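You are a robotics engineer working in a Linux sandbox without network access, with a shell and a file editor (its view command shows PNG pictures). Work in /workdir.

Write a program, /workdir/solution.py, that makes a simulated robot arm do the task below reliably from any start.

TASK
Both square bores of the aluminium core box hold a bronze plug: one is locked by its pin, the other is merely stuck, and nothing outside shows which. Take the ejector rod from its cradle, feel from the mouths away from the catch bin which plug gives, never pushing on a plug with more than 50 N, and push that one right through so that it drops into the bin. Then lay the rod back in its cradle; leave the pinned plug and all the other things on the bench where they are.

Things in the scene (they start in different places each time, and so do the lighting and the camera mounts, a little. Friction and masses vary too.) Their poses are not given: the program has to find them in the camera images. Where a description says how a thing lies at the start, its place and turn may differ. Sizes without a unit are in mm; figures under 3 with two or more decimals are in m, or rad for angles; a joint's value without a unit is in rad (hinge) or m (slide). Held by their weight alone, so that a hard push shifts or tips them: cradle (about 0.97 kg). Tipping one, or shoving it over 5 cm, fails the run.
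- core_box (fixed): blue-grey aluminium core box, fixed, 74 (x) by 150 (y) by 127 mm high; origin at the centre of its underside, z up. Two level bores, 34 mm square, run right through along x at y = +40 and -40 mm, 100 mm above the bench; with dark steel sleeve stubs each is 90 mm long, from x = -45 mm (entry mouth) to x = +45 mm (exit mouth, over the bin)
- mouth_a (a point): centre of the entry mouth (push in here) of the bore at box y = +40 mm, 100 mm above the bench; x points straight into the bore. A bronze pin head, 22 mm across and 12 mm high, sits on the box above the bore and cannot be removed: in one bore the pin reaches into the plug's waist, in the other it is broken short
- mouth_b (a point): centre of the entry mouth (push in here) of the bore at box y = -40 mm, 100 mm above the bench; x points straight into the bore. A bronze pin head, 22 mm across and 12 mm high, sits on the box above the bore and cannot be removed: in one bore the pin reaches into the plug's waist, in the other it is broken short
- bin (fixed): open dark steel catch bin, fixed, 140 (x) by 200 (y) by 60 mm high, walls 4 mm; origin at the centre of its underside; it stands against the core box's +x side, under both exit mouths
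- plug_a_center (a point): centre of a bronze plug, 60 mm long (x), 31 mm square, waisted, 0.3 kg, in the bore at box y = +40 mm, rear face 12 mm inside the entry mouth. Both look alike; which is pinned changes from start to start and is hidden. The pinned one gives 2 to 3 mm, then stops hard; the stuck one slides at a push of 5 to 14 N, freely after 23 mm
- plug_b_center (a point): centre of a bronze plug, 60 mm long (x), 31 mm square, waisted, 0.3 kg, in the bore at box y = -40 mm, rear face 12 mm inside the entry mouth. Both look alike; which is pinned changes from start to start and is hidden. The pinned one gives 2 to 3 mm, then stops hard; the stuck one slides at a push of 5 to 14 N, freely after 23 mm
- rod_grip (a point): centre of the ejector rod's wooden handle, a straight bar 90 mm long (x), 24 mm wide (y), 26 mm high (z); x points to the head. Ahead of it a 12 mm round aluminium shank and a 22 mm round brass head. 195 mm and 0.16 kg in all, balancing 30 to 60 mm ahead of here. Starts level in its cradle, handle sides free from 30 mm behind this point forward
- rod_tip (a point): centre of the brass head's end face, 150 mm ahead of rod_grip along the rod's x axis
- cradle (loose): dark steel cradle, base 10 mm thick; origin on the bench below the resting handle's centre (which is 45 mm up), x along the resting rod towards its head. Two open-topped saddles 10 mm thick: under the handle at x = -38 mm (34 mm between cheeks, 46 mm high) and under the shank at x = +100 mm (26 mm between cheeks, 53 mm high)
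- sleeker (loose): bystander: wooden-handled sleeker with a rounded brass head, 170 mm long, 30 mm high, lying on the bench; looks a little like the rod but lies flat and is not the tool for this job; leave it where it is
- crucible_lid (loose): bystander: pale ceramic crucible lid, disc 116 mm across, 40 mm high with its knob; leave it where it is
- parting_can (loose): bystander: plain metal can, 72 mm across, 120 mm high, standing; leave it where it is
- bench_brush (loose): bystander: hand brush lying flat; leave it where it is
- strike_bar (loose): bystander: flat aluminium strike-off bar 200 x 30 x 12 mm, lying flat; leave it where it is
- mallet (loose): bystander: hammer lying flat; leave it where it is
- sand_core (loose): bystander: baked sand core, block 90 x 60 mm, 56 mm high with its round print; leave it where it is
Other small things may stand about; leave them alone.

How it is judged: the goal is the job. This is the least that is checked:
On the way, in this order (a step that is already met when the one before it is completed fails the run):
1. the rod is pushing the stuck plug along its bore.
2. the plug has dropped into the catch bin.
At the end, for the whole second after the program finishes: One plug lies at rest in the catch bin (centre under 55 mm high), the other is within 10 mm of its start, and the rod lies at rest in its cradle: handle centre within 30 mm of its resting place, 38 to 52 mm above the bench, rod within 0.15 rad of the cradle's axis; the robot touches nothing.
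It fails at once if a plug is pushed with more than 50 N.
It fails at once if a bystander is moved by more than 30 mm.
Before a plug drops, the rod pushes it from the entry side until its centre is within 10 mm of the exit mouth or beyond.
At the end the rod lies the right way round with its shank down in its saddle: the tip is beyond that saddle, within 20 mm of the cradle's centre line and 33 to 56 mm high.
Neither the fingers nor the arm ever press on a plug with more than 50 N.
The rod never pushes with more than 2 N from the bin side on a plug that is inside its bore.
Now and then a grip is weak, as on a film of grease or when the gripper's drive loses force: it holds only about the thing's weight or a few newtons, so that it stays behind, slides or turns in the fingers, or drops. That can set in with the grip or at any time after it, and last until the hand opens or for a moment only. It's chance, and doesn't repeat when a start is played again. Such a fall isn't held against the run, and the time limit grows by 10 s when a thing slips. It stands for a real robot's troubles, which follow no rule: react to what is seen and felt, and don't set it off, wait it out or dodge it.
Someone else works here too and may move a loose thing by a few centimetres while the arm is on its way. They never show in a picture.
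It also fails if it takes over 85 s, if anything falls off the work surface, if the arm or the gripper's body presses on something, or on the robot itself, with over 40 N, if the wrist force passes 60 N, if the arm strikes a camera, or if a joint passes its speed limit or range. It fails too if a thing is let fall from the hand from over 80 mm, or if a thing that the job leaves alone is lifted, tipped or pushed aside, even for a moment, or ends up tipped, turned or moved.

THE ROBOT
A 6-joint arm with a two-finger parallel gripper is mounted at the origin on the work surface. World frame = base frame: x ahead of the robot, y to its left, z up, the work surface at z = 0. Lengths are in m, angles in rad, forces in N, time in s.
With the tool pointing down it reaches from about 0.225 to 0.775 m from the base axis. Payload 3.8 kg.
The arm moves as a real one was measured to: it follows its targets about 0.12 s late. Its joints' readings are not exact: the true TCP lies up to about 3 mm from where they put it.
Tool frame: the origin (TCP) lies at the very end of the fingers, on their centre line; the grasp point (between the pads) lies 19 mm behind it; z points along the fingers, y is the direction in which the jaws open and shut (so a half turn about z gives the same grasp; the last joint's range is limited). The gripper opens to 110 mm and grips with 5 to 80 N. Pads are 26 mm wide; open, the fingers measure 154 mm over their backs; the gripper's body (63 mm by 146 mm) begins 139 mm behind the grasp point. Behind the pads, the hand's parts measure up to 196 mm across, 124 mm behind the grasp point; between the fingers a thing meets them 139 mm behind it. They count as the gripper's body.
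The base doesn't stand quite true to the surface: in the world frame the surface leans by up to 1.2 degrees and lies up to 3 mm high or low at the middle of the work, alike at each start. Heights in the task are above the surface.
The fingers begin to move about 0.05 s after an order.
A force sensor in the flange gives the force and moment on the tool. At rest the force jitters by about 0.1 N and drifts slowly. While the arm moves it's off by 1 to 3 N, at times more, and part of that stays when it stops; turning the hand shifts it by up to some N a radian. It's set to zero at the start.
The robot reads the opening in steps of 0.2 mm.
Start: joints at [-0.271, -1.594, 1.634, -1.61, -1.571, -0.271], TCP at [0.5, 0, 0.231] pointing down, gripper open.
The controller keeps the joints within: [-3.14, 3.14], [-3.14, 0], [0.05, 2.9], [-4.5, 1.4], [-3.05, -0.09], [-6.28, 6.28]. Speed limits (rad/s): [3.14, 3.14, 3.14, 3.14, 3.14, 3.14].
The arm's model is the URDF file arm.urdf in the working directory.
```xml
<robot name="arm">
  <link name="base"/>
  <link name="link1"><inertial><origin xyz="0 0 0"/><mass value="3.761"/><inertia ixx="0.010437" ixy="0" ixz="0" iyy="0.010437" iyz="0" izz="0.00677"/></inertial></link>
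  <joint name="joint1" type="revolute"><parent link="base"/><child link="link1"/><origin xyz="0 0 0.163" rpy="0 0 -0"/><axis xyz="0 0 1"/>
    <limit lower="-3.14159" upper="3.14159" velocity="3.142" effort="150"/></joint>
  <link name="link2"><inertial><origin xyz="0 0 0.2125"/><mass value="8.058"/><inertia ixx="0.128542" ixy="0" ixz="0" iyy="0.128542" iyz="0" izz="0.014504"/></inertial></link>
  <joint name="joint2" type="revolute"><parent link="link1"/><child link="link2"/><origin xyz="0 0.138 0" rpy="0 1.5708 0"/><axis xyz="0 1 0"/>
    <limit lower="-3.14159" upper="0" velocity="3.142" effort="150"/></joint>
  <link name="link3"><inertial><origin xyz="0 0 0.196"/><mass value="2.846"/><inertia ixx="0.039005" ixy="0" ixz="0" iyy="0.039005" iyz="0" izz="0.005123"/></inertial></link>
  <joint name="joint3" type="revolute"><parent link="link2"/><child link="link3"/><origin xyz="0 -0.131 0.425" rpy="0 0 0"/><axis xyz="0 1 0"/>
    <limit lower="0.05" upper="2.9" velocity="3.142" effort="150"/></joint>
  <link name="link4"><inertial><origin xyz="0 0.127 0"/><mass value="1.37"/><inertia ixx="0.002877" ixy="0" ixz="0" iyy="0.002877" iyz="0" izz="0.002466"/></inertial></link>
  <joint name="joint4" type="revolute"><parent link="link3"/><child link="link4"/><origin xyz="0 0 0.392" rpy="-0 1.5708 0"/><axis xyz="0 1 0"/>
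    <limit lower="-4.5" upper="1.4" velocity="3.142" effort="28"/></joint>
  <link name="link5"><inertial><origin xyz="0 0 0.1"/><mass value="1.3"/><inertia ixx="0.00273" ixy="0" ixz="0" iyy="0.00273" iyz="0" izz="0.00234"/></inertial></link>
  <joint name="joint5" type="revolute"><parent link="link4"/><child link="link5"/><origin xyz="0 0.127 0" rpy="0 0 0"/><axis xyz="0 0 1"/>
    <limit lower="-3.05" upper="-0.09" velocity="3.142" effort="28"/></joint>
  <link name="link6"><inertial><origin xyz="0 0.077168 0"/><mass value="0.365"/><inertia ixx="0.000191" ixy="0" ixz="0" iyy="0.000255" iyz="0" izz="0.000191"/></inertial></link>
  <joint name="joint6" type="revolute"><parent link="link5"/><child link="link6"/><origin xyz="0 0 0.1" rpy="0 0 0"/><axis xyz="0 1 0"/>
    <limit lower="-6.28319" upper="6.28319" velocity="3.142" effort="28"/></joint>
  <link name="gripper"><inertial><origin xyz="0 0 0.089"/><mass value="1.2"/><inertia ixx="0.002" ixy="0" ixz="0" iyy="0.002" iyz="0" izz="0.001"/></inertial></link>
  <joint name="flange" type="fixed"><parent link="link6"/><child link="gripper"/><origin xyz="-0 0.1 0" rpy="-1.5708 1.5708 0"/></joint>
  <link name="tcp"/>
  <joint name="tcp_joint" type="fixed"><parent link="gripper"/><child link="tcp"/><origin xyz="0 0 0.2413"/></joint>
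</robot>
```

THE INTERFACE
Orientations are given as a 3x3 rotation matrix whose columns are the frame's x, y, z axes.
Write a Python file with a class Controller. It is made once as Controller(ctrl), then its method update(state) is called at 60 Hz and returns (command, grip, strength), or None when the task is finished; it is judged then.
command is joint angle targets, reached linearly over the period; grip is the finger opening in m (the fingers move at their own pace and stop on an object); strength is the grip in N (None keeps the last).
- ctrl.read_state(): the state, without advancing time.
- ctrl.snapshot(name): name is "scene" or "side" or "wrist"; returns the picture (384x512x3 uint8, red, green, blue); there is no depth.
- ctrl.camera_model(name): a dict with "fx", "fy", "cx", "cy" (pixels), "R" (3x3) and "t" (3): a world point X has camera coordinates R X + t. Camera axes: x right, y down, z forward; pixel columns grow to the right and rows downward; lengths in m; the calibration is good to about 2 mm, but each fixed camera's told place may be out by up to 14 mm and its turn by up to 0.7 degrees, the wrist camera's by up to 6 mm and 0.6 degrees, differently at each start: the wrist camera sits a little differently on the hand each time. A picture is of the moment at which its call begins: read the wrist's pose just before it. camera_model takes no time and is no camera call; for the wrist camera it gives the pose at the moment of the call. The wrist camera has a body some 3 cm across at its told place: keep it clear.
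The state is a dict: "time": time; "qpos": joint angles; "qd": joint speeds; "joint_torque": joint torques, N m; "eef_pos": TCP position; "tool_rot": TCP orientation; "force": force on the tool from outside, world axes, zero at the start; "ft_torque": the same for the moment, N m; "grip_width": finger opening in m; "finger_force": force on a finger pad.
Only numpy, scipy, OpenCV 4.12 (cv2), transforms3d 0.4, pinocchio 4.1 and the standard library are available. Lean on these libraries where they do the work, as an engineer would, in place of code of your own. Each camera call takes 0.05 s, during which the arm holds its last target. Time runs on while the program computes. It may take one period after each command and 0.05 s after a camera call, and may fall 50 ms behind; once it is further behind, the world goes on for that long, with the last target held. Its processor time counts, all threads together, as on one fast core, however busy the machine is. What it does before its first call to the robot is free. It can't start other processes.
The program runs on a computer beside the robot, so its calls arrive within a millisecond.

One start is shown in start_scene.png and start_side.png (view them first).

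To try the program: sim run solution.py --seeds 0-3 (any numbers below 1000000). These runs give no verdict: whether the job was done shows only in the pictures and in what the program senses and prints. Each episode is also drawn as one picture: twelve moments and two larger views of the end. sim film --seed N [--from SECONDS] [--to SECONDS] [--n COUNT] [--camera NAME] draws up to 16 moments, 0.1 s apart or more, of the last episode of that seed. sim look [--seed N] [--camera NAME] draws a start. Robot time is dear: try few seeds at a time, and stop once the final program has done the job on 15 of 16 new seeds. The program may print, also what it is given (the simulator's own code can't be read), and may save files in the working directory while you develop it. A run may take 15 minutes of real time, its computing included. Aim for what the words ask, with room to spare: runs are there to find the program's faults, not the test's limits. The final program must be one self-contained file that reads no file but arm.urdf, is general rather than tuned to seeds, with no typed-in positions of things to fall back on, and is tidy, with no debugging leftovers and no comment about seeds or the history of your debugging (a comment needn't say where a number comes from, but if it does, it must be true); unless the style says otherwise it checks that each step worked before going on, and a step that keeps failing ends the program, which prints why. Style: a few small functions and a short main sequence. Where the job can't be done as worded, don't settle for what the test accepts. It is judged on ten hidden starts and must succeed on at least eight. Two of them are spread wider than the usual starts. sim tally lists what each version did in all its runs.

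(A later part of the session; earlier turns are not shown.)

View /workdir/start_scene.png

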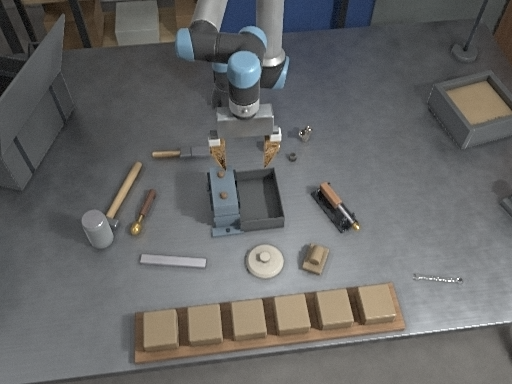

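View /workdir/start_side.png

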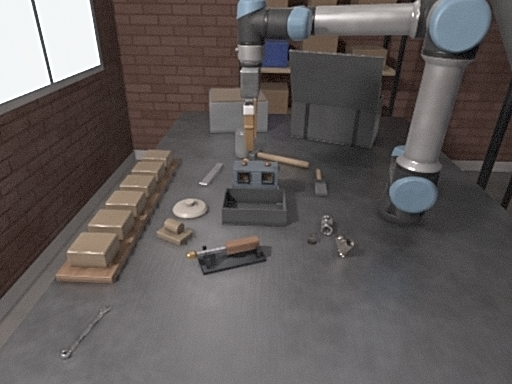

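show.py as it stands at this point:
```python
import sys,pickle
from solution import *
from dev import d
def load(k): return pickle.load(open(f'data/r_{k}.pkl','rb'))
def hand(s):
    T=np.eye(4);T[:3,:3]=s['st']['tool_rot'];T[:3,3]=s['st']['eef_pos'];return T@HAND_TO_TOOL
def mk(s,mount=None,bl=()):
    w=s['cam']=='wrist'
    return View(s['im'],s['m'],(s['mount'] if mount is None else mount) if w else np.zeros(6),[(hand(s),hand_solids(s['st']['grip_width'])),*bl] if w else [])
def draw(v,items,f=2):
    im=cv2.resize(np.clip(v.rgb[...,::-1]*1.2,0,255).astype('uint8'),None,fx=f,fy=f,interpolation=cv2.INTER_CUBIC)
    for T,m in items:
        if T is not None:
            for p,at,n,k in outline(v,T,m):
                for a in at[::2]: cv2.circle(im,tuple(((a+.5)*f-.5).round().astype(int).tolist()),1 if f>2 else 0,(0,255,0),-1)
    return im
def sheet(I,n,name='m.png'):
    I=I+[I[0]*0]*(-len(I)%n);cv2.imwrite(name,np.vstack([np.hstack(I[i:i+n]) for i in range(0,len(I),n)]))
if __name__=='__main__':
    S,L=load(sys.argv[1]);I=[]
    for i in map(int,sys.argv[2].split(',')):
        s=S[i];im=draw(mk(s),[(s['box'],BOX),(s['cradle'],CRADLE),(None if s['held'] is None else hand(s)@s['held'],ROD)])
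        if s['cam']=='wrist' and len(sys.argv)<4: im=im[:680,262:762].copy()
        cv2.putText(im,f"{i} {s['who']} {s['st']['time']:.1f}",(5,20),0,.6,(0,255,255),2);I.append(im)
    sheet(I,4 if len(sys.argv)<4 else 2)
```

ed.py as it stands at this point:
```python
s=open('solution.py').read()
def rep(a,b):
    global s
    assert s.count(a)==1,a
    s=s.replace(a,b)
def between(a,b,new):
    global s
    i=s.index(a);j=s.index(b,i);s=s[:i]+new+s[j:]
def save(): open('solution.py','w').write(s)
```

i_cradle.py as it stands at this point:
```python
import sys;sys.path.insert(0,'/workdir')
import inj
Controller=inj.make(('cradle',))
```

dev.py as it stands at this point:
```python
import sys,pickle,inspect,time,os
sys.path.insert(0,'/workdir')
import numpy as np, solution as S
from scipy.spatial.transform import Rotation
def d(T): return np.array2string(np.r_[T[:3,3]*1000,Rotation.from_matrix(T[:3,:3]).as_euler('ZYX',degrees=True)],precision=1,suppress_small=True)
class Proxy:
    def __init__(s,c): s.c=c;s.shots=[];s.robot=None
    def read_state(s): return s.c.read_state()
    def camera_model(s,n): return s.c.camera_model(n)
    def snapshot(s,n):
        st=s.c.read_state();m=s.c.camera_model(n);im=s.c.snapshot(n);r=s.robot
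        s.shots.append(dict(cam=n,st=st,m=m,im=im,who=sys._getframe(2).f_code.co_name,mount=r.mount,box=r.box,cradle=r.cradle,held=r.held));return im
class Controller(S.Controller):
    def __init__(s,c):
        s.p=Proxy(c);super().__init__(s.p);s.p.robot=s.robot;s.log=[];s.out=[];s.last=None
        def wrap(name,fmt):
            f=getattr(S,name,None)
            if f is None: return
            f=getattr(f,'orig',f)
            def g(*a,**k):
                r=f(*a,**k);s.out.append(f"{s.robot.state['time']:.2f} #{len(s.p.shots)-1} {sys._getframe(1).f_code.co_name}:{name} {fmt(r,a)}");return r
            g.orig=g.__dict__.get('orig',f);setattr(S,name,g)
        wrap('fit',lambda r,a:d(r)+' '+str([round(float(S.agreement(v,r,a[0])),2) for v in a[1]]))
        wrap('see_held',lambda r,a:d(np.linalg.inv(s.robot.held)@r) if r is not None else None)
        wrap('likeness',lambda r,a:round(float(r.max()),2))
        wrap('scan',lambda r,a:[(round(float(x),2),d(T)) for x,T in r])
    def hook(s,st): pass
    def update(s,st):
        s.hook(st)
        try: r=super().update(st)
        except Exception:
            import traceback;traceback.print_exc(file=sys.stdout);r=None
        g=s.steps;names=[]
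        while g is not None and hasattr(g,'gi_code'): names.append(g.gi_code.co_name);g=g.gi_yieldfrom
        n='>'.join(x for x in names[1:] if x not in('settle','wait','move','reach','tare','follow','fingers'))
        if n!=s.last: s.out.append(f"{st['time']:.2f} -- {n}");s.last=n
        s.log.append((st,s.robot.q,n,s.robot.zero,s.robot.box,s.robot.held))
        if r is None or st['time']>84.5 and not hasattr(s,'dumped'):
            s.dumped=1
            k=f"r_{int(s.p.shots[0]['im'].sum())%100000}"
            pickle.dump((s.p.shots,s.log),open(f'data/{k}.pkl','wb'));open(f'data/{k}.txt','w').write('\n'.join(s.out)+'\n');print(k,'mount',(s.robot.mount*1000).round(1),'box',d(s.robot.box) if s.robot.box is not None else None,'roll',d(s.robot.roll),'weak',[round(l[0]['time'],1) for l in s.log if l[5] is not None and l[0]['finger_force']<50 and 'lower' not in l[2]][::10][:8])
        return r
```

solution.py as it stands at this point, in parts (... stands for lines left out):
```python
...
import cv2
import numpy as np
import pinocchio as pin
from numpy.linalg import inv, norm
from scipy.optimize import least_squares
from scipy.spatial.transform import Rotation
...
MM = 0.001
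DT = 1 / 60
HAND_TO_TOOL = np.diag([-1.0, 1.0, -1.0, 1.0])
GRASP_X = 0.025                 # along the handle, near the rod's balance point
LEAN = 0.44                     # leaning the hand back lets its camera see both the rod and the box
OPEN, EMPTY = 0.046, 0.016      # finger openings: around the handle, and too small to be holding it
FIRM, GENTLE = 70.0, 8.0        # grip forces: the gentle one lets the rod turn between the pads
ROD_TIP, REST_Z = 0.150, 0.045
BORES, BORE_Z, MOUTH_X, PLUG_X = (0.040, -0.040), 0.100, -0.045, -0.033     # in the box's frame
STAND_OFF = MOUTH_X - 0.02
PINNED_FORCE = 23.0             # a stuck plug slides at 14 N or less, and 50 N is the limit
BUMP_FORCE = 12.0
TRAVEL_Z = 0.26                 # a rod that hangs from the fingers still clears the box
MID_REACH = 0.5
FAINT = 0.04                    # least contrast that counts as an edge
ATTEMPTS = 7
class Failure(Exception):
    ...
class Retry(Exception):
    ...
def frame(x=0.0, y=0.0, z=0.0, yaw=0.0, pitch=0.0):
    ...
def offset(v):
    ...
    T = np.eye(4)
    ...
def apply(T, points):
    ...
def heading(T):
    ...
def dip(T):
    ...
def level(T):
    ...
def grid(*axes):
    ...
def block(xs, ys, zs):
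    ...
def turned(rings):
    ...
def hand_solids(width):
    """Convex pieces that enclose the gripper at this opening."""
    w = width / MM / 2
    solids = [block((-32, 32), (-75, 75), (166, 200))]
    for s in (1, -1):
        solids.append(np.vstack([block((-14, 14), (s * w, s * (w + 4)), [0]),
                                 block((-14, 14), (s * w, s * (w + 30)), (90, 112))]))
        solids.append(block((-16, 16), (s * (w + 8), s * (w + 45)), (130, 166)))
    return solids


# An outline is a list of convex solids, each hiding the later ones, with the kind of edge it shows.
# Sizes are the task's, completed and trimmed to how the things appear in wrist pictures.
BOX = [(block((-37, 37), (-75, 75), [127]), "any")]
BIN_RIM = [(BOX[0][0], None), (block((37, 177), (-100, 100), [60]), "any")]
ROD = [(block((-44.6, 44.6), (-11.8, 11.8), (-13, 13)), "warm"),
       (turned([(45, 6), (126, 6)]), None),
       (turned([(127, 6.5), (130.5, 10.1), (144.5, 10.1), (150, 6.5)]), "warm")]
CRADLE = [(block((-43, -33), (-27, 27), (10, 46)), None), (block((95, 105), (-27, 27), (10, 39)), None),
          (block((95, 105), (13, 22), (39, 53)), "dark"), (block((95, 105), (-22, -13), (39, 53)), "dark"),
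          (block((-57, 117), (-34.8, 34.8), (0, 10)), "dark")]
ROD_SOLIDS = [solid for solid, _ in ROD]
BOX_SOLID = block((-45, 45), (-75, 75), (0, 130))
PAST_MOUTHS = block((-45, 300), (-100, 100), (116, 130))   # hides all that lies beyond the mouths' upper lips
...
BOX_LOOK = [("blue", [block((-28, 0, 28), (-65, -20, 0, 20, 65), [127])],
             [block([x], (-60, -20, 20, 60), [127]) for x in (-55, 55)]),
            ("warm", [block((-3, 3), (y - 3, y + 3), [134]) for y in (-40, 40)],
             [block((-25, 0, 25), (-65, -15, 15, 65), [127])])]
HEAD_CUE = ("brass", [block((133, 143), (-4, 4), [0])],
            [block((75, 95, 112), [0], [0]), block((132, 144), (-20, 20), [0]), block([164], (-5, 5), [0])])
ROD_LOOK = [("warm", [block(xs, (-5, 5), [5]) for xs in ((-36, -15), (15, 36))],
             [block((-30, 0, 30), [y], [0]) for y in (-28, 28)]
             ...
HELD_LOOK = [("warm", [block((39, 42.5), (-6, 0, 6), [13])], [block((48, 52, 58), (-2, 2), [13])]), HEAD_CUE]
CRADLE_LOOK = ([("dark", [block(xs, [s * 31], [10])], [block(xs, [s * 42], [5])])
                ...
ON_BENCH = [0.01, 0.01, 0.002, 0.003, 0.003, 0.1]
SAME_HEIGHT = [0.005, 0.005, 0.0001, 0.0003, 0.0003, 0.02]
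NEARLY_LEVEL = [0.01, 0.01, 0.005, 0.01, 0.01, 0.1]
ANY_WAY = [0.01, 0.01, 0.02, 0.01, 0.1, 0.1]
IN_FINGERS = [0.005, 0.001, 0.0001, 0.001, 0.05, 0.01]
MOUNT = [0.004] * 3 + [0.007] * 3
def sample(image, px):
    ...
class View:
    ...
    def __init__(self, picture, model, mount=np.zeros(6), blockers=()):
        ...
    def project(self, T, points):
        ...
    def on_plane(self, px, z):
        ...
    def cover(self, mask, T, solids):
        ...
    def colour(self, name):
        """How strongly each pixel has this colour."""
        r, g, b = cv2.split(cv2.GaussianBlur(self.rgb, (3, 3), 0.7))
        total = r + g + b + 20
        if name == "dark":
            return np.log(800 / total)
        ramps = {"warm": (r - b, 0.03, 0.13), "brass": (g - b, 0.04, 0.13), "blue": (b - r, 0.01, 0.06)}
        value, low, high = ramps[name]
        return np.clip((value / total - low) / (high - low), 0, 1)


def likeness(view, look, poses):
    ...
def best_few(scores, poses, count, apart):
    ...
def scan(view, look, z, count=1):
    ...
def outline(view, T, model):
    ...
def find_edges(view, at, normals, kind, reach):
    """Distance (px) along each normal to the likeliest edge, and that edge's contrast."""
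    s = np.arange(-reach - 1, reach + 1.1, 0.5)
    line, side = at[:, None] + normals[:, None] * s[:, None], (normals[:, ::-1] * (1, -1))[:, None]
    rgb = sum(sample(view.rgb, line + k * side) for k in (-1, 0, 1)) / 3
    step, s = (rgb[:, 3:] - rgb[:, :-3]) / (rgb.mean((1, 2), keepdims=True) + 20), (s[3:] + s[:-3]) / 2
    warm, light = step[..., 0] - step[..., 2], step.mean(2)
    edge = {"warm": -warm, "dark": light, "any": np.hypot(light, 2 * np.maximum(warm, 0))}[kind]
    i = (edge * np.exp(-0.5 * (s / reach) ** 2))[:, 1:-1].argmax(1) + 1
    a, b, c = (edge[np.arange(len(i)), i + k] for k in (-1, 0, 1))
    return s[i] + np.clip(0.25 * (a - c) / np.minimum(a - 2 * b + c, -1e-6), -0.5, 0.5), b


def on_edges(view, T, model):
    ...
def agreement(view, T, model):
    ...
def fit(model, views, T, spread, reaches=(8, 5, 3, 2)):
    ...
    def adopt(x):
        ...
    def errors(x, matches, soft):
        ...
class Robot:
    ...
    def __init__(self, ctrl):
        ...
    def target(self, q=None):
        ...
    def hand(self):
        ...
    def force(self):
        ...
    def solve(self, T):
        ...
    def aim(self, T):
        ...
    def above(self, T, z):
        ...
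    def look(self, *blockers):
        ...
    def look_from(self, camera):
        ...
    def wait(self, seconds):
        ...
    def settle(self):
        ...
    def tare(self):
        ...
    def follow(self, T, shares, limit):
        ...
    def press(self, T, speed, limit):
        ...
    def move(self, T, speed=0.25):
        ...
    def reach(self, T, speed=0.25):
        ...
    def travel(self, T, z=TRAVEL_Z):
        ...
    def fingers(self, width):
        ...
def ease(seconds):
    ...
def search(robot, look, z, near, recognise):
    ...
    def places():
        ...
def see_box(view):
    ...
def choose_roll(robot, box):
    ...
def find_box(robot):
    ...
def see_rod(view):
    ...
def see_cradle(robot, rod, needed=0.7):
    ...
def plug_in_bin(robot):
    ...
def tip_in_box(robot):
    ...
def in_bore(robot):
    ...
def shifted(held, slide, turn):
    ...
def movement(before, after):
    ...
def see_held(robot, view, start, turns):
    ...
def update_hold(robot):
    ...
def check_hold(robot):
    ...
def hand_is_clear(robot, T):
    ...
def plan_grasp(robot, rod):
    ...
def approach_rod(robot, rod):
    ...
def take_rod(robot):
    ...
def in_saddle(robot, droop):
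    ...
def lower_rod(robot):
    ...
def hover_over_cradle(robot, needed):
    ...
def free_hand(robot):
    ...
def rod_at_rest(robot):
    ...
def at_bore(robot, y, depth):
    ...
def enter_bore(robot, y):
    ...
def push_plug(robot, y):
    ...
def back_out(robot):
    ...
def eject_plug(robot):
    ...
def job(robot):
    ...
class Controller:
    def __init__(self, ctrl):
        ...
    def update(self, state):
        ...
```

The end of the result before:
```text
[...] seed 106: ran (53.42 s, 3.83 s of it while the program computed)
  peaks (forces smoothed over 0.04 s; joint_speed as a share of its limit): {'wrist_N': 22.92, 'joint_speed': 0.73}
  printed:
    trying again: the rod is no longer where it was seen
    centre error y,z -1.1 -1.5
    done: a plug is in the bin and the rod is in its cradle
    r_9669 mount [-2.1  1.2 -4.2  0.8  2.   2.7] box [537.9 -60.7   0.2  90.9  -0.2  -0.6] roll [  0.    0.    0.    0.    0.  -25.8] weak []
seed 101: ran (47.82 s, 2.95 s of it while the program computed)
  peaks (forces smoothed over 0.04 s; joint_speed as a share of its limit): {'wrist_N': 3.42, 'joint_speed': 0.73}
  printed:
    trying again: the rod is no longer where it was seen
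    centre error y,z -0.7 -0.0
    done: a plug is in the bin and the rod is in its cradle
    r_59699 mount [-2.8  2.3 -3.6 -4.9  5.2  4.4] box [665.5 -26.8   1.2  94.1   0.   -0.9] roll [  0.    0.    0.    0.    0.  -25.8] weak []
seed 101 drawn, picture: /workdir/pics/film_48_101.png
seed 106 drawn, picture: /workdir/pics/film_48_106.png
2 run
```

```bash
cd /workdir; md5sum solution.py; sim run solution.py --seeds 2000-2007 | grep -v drawn
```

```text
196b8bacd2253d4ac6a5a31c5519411e  solution.py
seed 2000: stopped at 95.01 s: out of time (95.01 s, 3.8 s of it while the program computed)
  peaks (forces smoothed over 0.04 s; joint_speed as a share of its limit): {'wrist_N': 5.52, 'joint_speed': 0.73}
  printed:
    trying again: no plug was seen in the bin
    trying again: no plug was seen in the bin
    trying again: the rod did not come up with the hand
    trying again: no plug was seen in the bin
seed 2001: ran (42.38 s, 3.07 s of it while the program computed)
  peaks (forces smoothed over 0.04 s; joint_speed as a share of its limit): {'wrist_N': 22.95, 'joint_speed': 0.73}
  printed:
    done: a plug is in the bin and the rod is in its cradle
seed 2002: ran (38.01 s, 3.23 s of it while the program computed)
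  peaks (forces smoothed over 0.04 s; joint_speed as a share of its limit): {'wrist_N': 3.44, 'joint_speed': 0.73}
  printed:
    done: a plug is in the bin and the rod is in its cradle
seed 2003: ran (45.45 s, 12.83 s of it while the program computed)
  peaks (forces smoothed over 0.04 s; joint_speed as a share of its limit): {'wrist_N': 2.13, 'joint_speed': 0.73}
  printed:
    trying again: the rod is no longer where it was seen
    trying again: the rod is no longer where it was seen
    trying again: the rod is no longer where it was seen
    trying again: the rod is no longer where it was seen
    trying again: the rod is no longer where it was seen
    trying again: the rod is no longer where it was seen
    trying again: the rod is no longer where it was seen
    stopped: no success in 7 attempts
seed 2004: ran (45.33 s, 4.04 s of it while the program computed)
  peaks (forces smoothed over 0.04 s; joint_speed as a share of its limit): {'wrist_N': 3.52, 'joint_speed': 0.74}
  printed:
    done: a plug is in the bin and the rod is in its cradle
seed 2005: ran (38.23 s, 2.62 s of it while the program computed)
  peaks (forces smoothed over 0.04 s; joint_speed as a share of its limit): {'wrist_N': 3.63, 'joint_speed': 0.73}
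  printed:
    done: a plug is in the bin and the rod is in its cradle
seed 2006: ran (38.22 s, 3.55 s of it while the program computed)
  peaks (forces smoothed over 0.04 s; joint_speed as a share of its limit): {'wrist_N': 3.58, 'joint_speed': 0.73}
  printed:
    done: a plug is in the bin and the rod is in its cradle
seed 2007: ran (43.15 s, 2.7 s of it while the program computed)
  peaks (forces smoothed over 0.04 s; joint_speed as a share of its limit): {'wrist_N': 23.48, 'joint_speed': 0.73}
  printed:
    done: a plug is in the bin and the rod is in its cradle
8 run
```

```bash
cd /workdir; sed -i "s/if r is None or st\['time'\]>84.5 and/if STOP and st['time']>STOP: r=None\n        if r is None or st['time']>84.5 and/; s/^def d(T)/STOP=0\ndef d(T)/" dev.py; printf "import sys;sys.path.insert(0,'/workdir')\nimport dev\ndev.STOP=36\nController=dev.Controller\n" > i_short.py; sim run i_short.py --seeds 2000; sed -i s/36/18/ i_short.py;  sim run i_short.py --seeds 2003; ls -t data/*.txt | head -2; grep -v likeness $(ls -t data/*.txt | head -1) | sed -n '/see_rod/,$p' | cut -c1-120 | head -50; grep -n -B3 -A3 plug_in $(ls -t data/*.txt | sed -n 2p)
```

```text
seed 2000: ran (37.31 s, 2.24 s of it while the program computed)
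  peaks (forces smoothed over 0.04 s; joint_speed as a share of its limit): {'wrist_N': 3.92, 'joint_speed': 0.72}
  printed:
    trying again: no plug was seen in the bin
    r_83455 mount [-2.   1.2 -3.   2.9  2.8 -4.4] box [546.8 -42.3   0.6  90.9  -0.4  -0.4] roll [0. 0. 0. 0. 0. 0.] weak []
seed 2000 drawn, picture: /workdir/pics/film_57_2000.png
1 run
seed 2003: ran (19.32 s, 4.22 s of it while the program computed)
  peaks (forces smoothed over 0.04 s; joint_speed as a share of its limit): {'wrist_N': 2.14, 'joint_speed': 0.73}
  printed:
    trying again: the rod is no longer where it was seen
    trying again: the rod is no longer where it was seen
    r_28062 mount [ -2.2   2.8   3.6   1.5  -4.3 -12.6] box [507.2  58.   -0.1 104.5  -0.2  -0.5] roll [0. 0. 0. 0. 0. 0.] weak []
seed 2003 drawn, picture: /workdir/pics/film_58_2003.png
1 run
data/r_28062.txt
data/r_83455.txt
5.34 #4 see_rod:scan [(0.48, '[ 510. -170.   45.  170.    0.    0.]')]
5.34 #4 see_rod:fit [ 512.1 -174.2   58.6  164.8    1.1   -0. ] [0.0]
5.34 #4 see_rod:scan [(0.45, '[ 510. -190.   13.  165.    0.    0.]')]
5.34 #4 see_rod:fit [ 503.3 -192.    31.2  163.5   -1.2    0. ] [0.5]
5.34 #4 see_rod:scan [(0.48, '[ 525. -145.   80.  170.    0.    0.]')]
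5.34 #4 see_rod:fit [ 525.6 -148.9   94.3  165.7   -0.1    0. ] [0.19]
5.34 #4 see_rod:scan [(0.39, '[675. -25. 140. -40.   0.   0.]')]
5.34 #4 see_rod:fit [678.4 -22.1 143.4 -26.    0.8   0.1] [0.71]
5.34 #5 places:scan [(0.74, '[450. 325.  45.  25.   0.   0.]'), (0.43, '[ 505. -310.   45.   25.    0.    0.]')]
5.34 #6 places:scan [(0.42, '[465. 320.  45.  25.   0.   0.]'), (0.28, '[ 595. -515.   45.  135.    0.    0.]')]
5.34 -- take_rod>search>travel
8.72 #7 see_rod:scan [(0.61, '[460. 320.  45.  25.   0.   0.]')]
8.72 #7 see_rod:fit [461.8 317.7  40.4  27.    4.4   0.1] [0.8]
8.72 -- take_rod>approach_rod
10.04 #8 approach_rod:fit [462.4 317.3  43.4  26.5   4.5  -0. ] [0.3]
10.04 -- free_hand
10.82 #9 see_rod:scan [(0.51, '[470. 315.  45.  30.   0.   0.]')]
10.82 #9 see_rod:fit [462.4 317.4  44.   26.8   3.5  -0.1] [0.36]
10.82 #9 see_rod:scan [(0.47, '[470. 320.  13. -65.   0.   0.]')]
10.82 #9 see_rod:fit [469.  322.1   9.2 -66.3   0.7  -0. ] [0.0]
10.82 #9 see_rod:scan [(0.41, '[460. 320.  80.  25.   0.   0.]')]
10.82 #9 see_rod:fit [462.4 317.5  44.3  26.8   3.4   0. ] [0.41]
10.82 #9 see_rod:scan [(0.48, '[ 630.  300.  140. -155.    0.    0.]')]
10.82 #9 see_rod:fit [ 624.7  310.4  178.6 -158.9   -2.8   -0.1] [0.16]
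10.82 #10 places:scan [(0.74, '[450. 325.  45.  25.   0.   0.]'), (0.43, '[295. 430.  45. -35.   0.   0.]')]
10.82 #11 places:scan [(0.46, '[465. 310.  45.  30.   0.   0.]'), (0.27, '[ 610. -155.   45.  165.    0.    0.]')]
10.82 -- take_rod>search>travel
14.23 #12 see_rod:scan [(0.61, '[460. 320.  45.  25.   0.   0.]')]
14.23 #12 see_rod:fit [461.8 317.8  41.4  26.9   4.1   0.1] [0.85]
14.23 -- take_rod>approach_rod
15.47 #13 approach_rod:fit [462.4 317.4  43.8  26.6   4.7   0.1] [0.27]
15.47 -- free_hand
16.24 #14 see_rod:scan [(0.48, '[465. 310.  45.  30.   0.   0.]')]
16.24 #14 see_rod:fit [462.5 317.4  44.2  26.7   3.9  -0.2] [0.36]
16.24 #14 see_rod:scan [(0.49, '[470. 320.  13. -65.   0.   0.]')]
16.24 #14 see_rod:fit [470.2 322.    8.  -66.5   0.8  -0. ] [0.0]
16.24 #14 see_rod:scan [(0.44, '[445. 315.  80.  25.   0.   0.]')]
16.24 #14 see_rod:fit [462.5 317.4  44.6  26.7   4.1   0. ] [0.32]
16.24 #14 see_rod:scan [(0.48, '[ 630.  300.  140. -155.    0.    0.]')]
16.24 #14 see_rod:fit [ 624.8  309.3  176.7 -160.    -5.     0.1] [0.12]
16.24 #15 places:scan [(0.72, '[450. 325.  45.  25.   0.   0.]'), (0.46, '[295. 430.  45. -35.   0.   0.]')]
16.24 #16 places:scan [(0.46, '[465. 310.  45.  30.   0.   0.]'), (0.28, '[ 615. -165.   45.  155.    0.    0.]')]
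16.24 -- take_rod>search>travel
89-26.93 #21 see_held:fit [ 508.3 -149.8   99.5   91.2   -0.8   -0.4] [0.74]
90-26.93 #21 check_hold:see_held [ 0.4 -0.6 -0.   0.3 -0.4 -0. ]
91-26.93 -- eject_plug>back_out
92:28.25 -- eject_plug>plug_in_bin>travel
93-30.45 -- free_hand>hover_over_cradle>travel
94-31.97 #23 see_held:likeness 0.87
95-31.97 #23 see_held:fit [433.8  92.  275.4  30.1  -0.6  -0.7] [1.0]
```

```bash
cd /workdir; cat > t13.py <<'E'
from show import *
I=[]
for k,i in ((83455,21),(83455,22),(28062,7),(28062,8)):
    s=load(k)[0][i];v=mk(s);im=draw(v,[],3)[:750,400:1150]
    g=lambda n:cv2.cvtColor(cv2.resize((v.colour(n)*255).astype('u1'),None,fx=3,fy=3)[:750,400:1150],cv2.COLOR_GRAY2BGR)
    I.append(cv2.resize(np.vstack([im,g('warm' if k==83455 else 'brass')]),None,fx=.66,fy=.66))
sheet(I,4)
E
python t13.py
```

View /workdir/m.png

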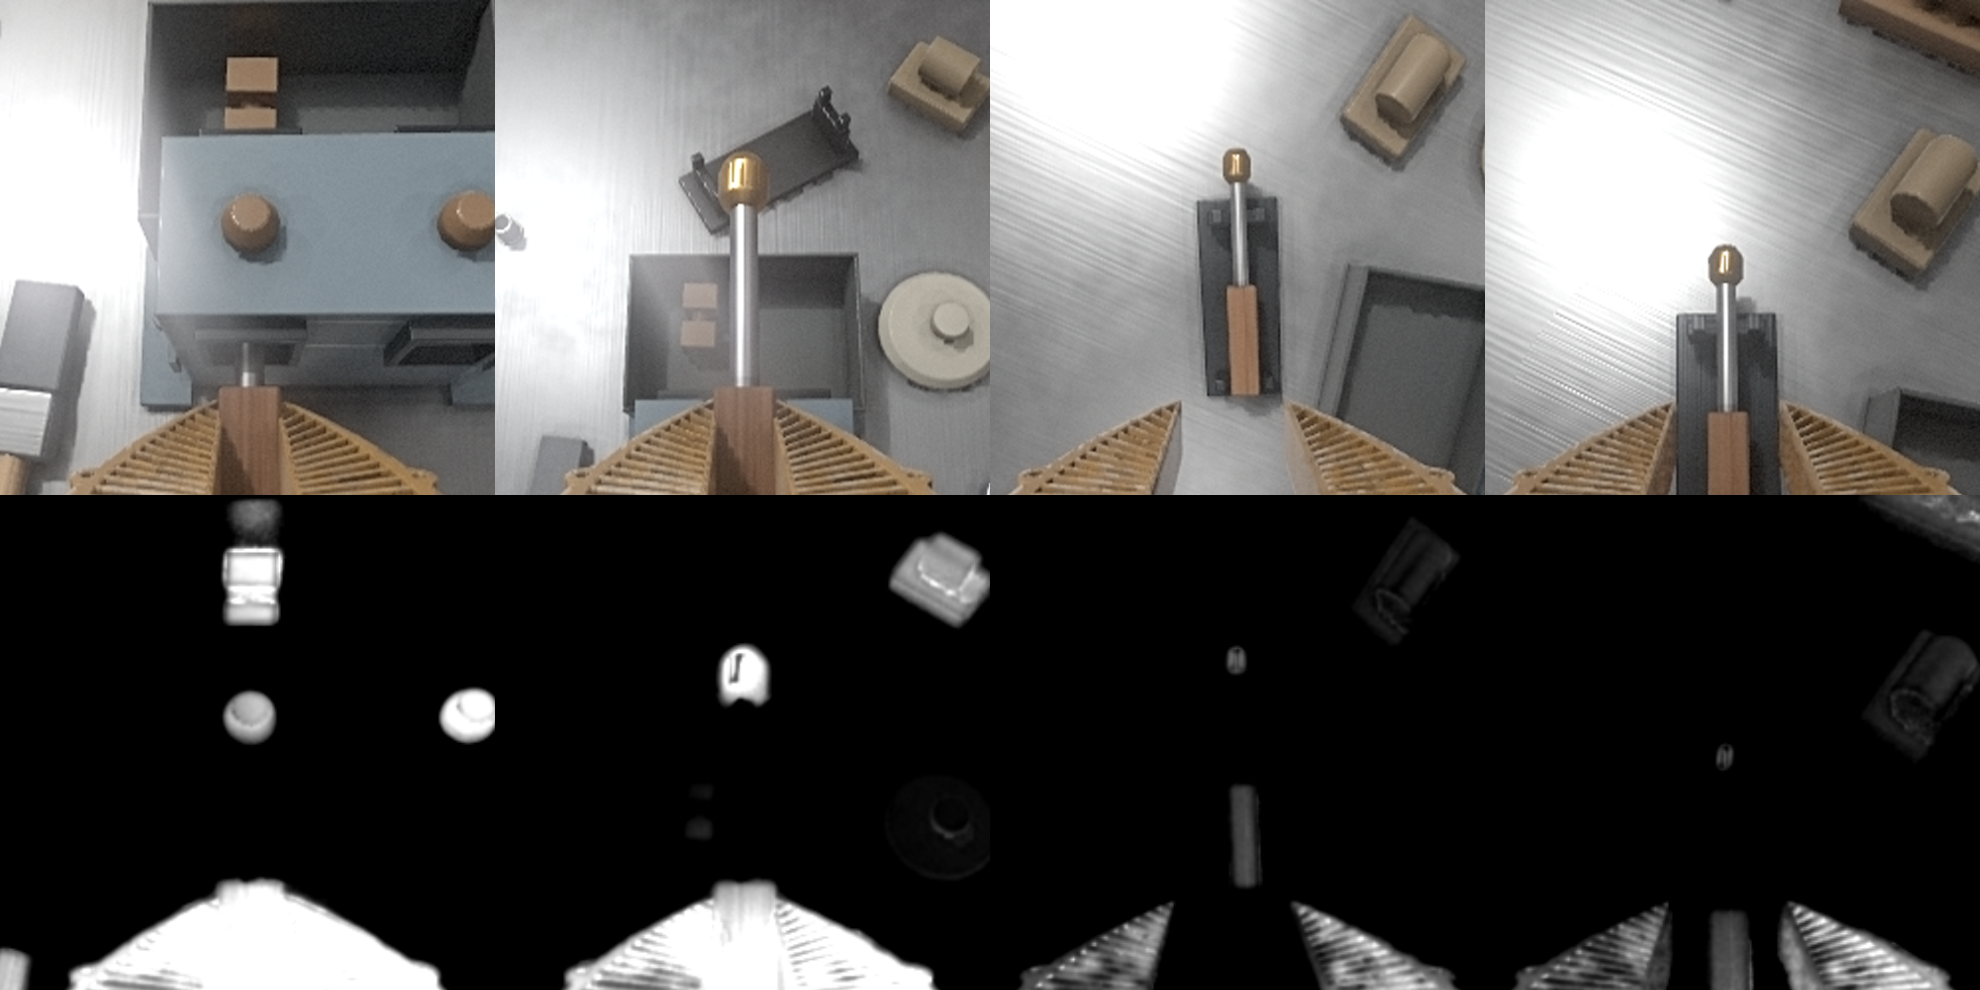

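```bash
cd /workdir; cat > t14.py <<'E'
from show import *
import glob
np.set_printoptions(precision=3,suppress=True,linewidth=200)
s=load(28062)[0][8];v=mk(s);T=frame(.4624,.3173,.0434,np.radians(26.6));c=v.project(T,np.array([[.138,0,0]]))[0].round().astype(int)
print(s['im'][c[1],c[0]-14:c[0]+15].T);print(s['im'][c[1]-15:c[1]+5,c[0]-3].T)
for f in sorted(glob.glob('data/r_*.pkl')):
    S,L=load(f[7:-4]);o=[]
    def ch(v,T,p):
        r,g,b=sample(cv2.GaussianBlur(v.rgb,(3,3),.7),v.project(T,p)[None])[0].T;t=r+g+b+20;return (r-b)/t,(g-b)/t
    for s in S:
        if s['who']=='update_hold' and s['st']['grip_width']>.016: o.append(np.mean(ch(mk(s),hand(s)@s['held'],HEAD_CUE[1][0]),1))
    B=S[-1]['box'];fl=block(np.arange(45,172,2),np.arange(-94,95,2),[25]);e=[]
    for i,s in enumerate(S):
        if i in(1,3) or s['who']=='plug_in_bin' or s['who']=='check_hold' and i+1<len(S) and S[i+1]['who']=='plug_in_bin':
            v=mk(s,S[-1]['mount'],[(B,[BOX_SOLID])]+([(hand(s)@s['held'],ROD_SOLIDS)] if s['held'] is not None else []));w=ch(v,B,fl)[0];k=sample(v.seen,v.project(B,fl)[None])[0]>.99
            e.append(f"{s['who'][:4]} {np.median(w[k]):.3f}/{np.sort(w[k])[-60]:.3f}")
    print(f[7:-4],np.min(o,0) if o else '',np.max(o,0) if o else '',*e)
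E
python t14.py
```

```text
[[210 211 210 214 217 147 102 104 109 103 133 222 255 137 241 116 104  99  92  92  88  85 121 187 178 174 171 167 164]
 [210 211 210 213 214 143  96  96  98  89 116 202 251 115 221  99  90  88  83  84  81  80 117 185 177 173 171 167 164]
 [214 215 213 215 215 142  92  89  88  73  94 174 220  85 195  78  75  77  75  78  77  78 116 186 179 176 175 171 168]]
[[205 211 212 189 133 104 112 131 144 155 160 172 181 193 206 222 234 174 104  97]
 [205 211 210 185 127  94  99 115 126 136 141 153 161 172 185 202 215 157  91  87]
 [208 213 212 184 122  85  85  96 103 111 114 125 132 143 156 174 191 138  76  77]]
18516 [0.203 0.124] [0.209 0.131] sear 0.009/0.013 find 0.008/0.013 plug 0.008/0.186
23114 [0.134 0.087] [0.164 0.108] sear -0.008/0.000 find -0.009/-0.002 plug -0.008/0.104
24513 [0.065 0.023] [0.173 0.103] sear -0.008/-0.001 find -0.009/-0.004 plug -0.003/0.111
28062   sear -0.004/0.013 find -0.003/0.000
41171 [0.172 0.108] [0.2   0.126] sear 0.000/0.004 find -0.000/0.004
4768 [0.197 0.125] [0.216 0.132] sear 0.002/0.005 find 0.003/0.007 plug 0.002/0.167
4948 [0.111 0.086] [0.192 0.125] sear 0.001/0.016 find 0.001/0.005 plug -0.002/0.162
53503 [0.165 0.099] [0.185 0.11 ] sear -0.006/-0.000 find -0.005/-0.001
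55734 [0.183 0.124] [0.197 0.134] sear -0.006/-0.002 find -0.006/-0.001 plug -0.006/0.165
59699 [0.193 0.121] [0.207 0.123] sear -0.006/-0.002 find -0.004/-0.000 chec -0.004/0.180 plug -0.007/0.164
60833 [0.18  0.118] [0.198 0.127] sear -0.002/0.005 find -0.001/0.002 plug -0.002/0.149
61494 [0.14  0.074] [0.166 0.09 ] sear 0.003/0.006 find 0.001/0.005 plug 0.005/0.110
63836 [0.134 0.061] [0.209 0.129] sear 0.005/0.011 find 0.004/0.009 plug 0.004/0.169
64045 [0.157 0.093] [0.184 0.111] sear -0.004/0.001 find -0.004/-0.000
83455 [0.11  0.064] [0.178 0.101] sear -0.002/0.005 find -0.003/0.002 chec -0.001/0.134 plug 0.001/0.039
94325 [0.199 0.124] [0.217 0.132] sear -0.004/-0.000 find -0.004/0.000 plug -0.005/0.163
9669 [0.156 0.091] [0.189 0.117] sear 0.001/0.004 find 0.002/0.005 chec 0.001/0.133 plug 0.004/0.098
```

```bash
cd /workdir; python - <<'E'
from ed import *
rep('''"brass": (g - b, 0.04, 0.13), "blue": (b - r, 0.01, 0.06)}
        value, low, high = ramps[name]
        return np.clip((value / total - low) / (high - low), 0, 1)''','''"brass": ((r + g) / 2 - b, 0.015, 0.16), "blue": (b - r, 0.01, 0.06)}
        value, low, high = ramps[name]
        share = np.clip((value / total - low) / (high - low), 0, 1)
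        return np.sqrt(share) if name == "brass" else share     # glare leaves polished metal little colour''')
rep('''    edge = {"warm": -warm, "dark": light, "any": np.hypot(light, 2 * np.maximum(warm, 0))}[kind]''','''    edge = {"warm": -warm, "dark": light, "brass": RIM(light) - warm,
            "any": np.hypot(light, 2 * np.maximum(warm, 0))}[kind]''')
rep('(150, 6.5)]), "warm")','(150, 6.5)]), "brass")')
save()
E
cat > t15.py <<'E'
from show import *
import glob,solution as So
np.set_printoptions(precision=1,suppress=True,linewidth=200)
D={k:load(k)[0] for k in (18516,23114,4768,4948,55734,59699,60833,61494,83455,94325,9669,28062)}
class R:
    def hand(s): return hand(s.s)
def ev(name,f,r,e0,e1,re):
    So.RIM=f;ROD[2]=(turned([(e0,re),(130.5,r),(144.5,r),(e1,re)]),'brass');P=[];Z=[];A=[];T=[];X=[]
    for k,S in D.items():
        ii=[i for i,s in enumerate(S) if s['who']=='approach_rod'];ii=ii[:1] if k==28062 else [i for i in ii if i<=ii[0]+6][-3:]
        V=[mk(S[i]) for i in ii];g=frame(.4624,.3173,.0434,np.radians(26.6)) if k==28062 else S[ii[-1]+1]['cradle']@frame(z=.045)
        rod=fit(ROD,V,g,ANY_WAY);P.append(np.degrees(dip(rod)));Z.append((rod[2,3]-S[-1]['box'][2,3])*1e3);A.append(min(agreement(v,rod,ROD[1:]) for v in V))
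        if k in(28062,4948):continue
        tk=inv(hand(S[ii[-1]+1]))@fit(ROD,[mk(S[ii[-1]+1])],rod,IN_FINGERS)
        for s in [s for s in S if s['who']=='update_hold'][:8]:
            q=R();q.s=s;q.state=s['st'];h=see_held(q,mk(s),tk,np.arange(-.3,1.3,.02));m=movement(tk,h);T.append(np.degrees(m[1]));X.append(m[0]*1e3);A.append(agreement(mk(s),hand(s)@h,ROD[1:]))
    print(name,r,'pitch',np.array(P),'z',np.mean(Z).round(1),'agree',np.sort(A)[:3].round(2),'inhand turn sd/max',np.std(T).round(2),np.abs(T).max().round(2),'slide',np.abs(X).max().round(1))
ev('A',lambda l:0*l,10.1,127,150,6.5)
for w in (.3,.7):
  for r,e0,e1,re in ((10.4,127,150,6.5),(10.8,126.5,150,7.2)):
    ev(f'B{w}',lambda l:w*np.maximum(l,0),r,e0,e1,re);ev(f'C{w}',lambda l:w*abs(l),r,e0,e1,re)
E
OMP_NUM_THREADS=1 python t15.py
```

```text
Traceback (most recent call last):
  File "/workdir/t15.py", line 18, in <module>
    ev('A',lambda l:0*l,10.1,127,150,6.5)
    ~~^^^^^^^^^^^^^^^^^^^^^^^^^^^^^^^^^^^
  File "/workdir/t15.py", line 11, in ev
    V=[mk(S[i]) for i in ii];g=frame(.4624,.3173,.0434,np.radians(26.6)) if k==28062 else S[ii[-1]+1]['cradle']@frame(z=.045)
                                                                                          ~~~~~~~~~~~~~~~~~~~~~^~~~~~~~~~~~~~
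ValueError: matmul: Input operand 0 does not have enough dimensions (has 0, gufunc core with signature (n?,k),(k,m?)->(n?,m?) requires 1)
```

```bash
cd /workdir; sed -i "s/ii=ii\[:1\] if k==28062 else .*/ii=ii[:1] if k==28062 else [i for i in ii if i-2 in ii and i-1 in ii][:1];ii=ii if k==28062 else [ii[0]-2,ii[0]-1,ii[0]]/" t15.py; OMP_NUM_THREADS=1 python t15.py
```

```text
A 10.1 pitch [-0.3 -0.8  0.1 -0.  -0.3 -0.5  0.7 -0.2 -0.8 -0.5 -0.4  4.3] z 42.8 agree [0.1 0.3 0.9] inhand turn sd/max 1.87 14.68 slide 1.6
B0.3 10.4 pitch [-0.8 -0.9 -0.8 -0.4 -0.9 -0.7 -0.5 -0.7 -1.  -0.8 -1.1 -0.2] z 42.9 agree [0.2 1.  1. ] inhand turn sd/max 1.59 12.35 slide 2.1
C0.3 10.4 pitch [-0.8 -0.9 -0.8 -0.4 -0.9 -0.7 -0.5 -0.7 -1.2 -0.8 -1.1 -0.2] z 42.9 agree [0.2 0.7 0.8] inhand turn sd/max 1.92 14.71 slide 1.6
B0.3 10.8 pitch [-0.4 -0.6 -0.4 -0.1 -0.5 -0.3 -0.2 -0.3 -0.7 -0.5 -0.7  0.1] z 42.9 agree [0.2 0.9 0.9] inhand turn sd/max 1.74 13.59 slide 1.9
C0.3 10.8 pitch [-0.5 -0.6 -0.5 -0.1 -0.5 -0.3 -0.2 -0.3 -0.9 -0.5 -0.7  0.1] z 42.9 agree [0.2 0.6 0.8] inhand turn sd/max 2.15 16.79 slide 1.3
B0.7 10.4 pitch [-0.9 -1.  -0.8 -0.5 -0.9 -0.7 -0.6 -0.7 -1.  -0.8 -1.2 -0.2] z 42.9 agree [0.4 0.9 0.9] inhand turn sd/max 1.97 15.38 slide 1.5
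C0.7 10.4 pitch [-0.9 -0.9 -0.8 -0.5 -0.9 -0.7 -0.6 -0.7 -1.2 -0.8 -1.2 -0.2] z 43.0 agree [0.2 0.5 0.7] inhand turn sd/max 1.97 14.39 slide 1.5
B0.7 10.8 pitch [-0.6 -0.6 -0.5 -0.2 -0.6 -0.4 -0.3 -0.4 -0.8 -0.5 -0.8  0.1] z 42.9 agree [0.3 0.8 0.9] inhand turn sd/max 1.99 15.56 slide 1.6
C0.7 10.8 pitch [-0.6 -0.6 -0.5 -0.2 -0.6 -0.4 -0.3 -0.4 -1.  -0.5 -0.8  0.1] z 42.9 agree [0.3 0.5 0.7] inhand turn sd/max 1.75 10.92 slide 2.4
```

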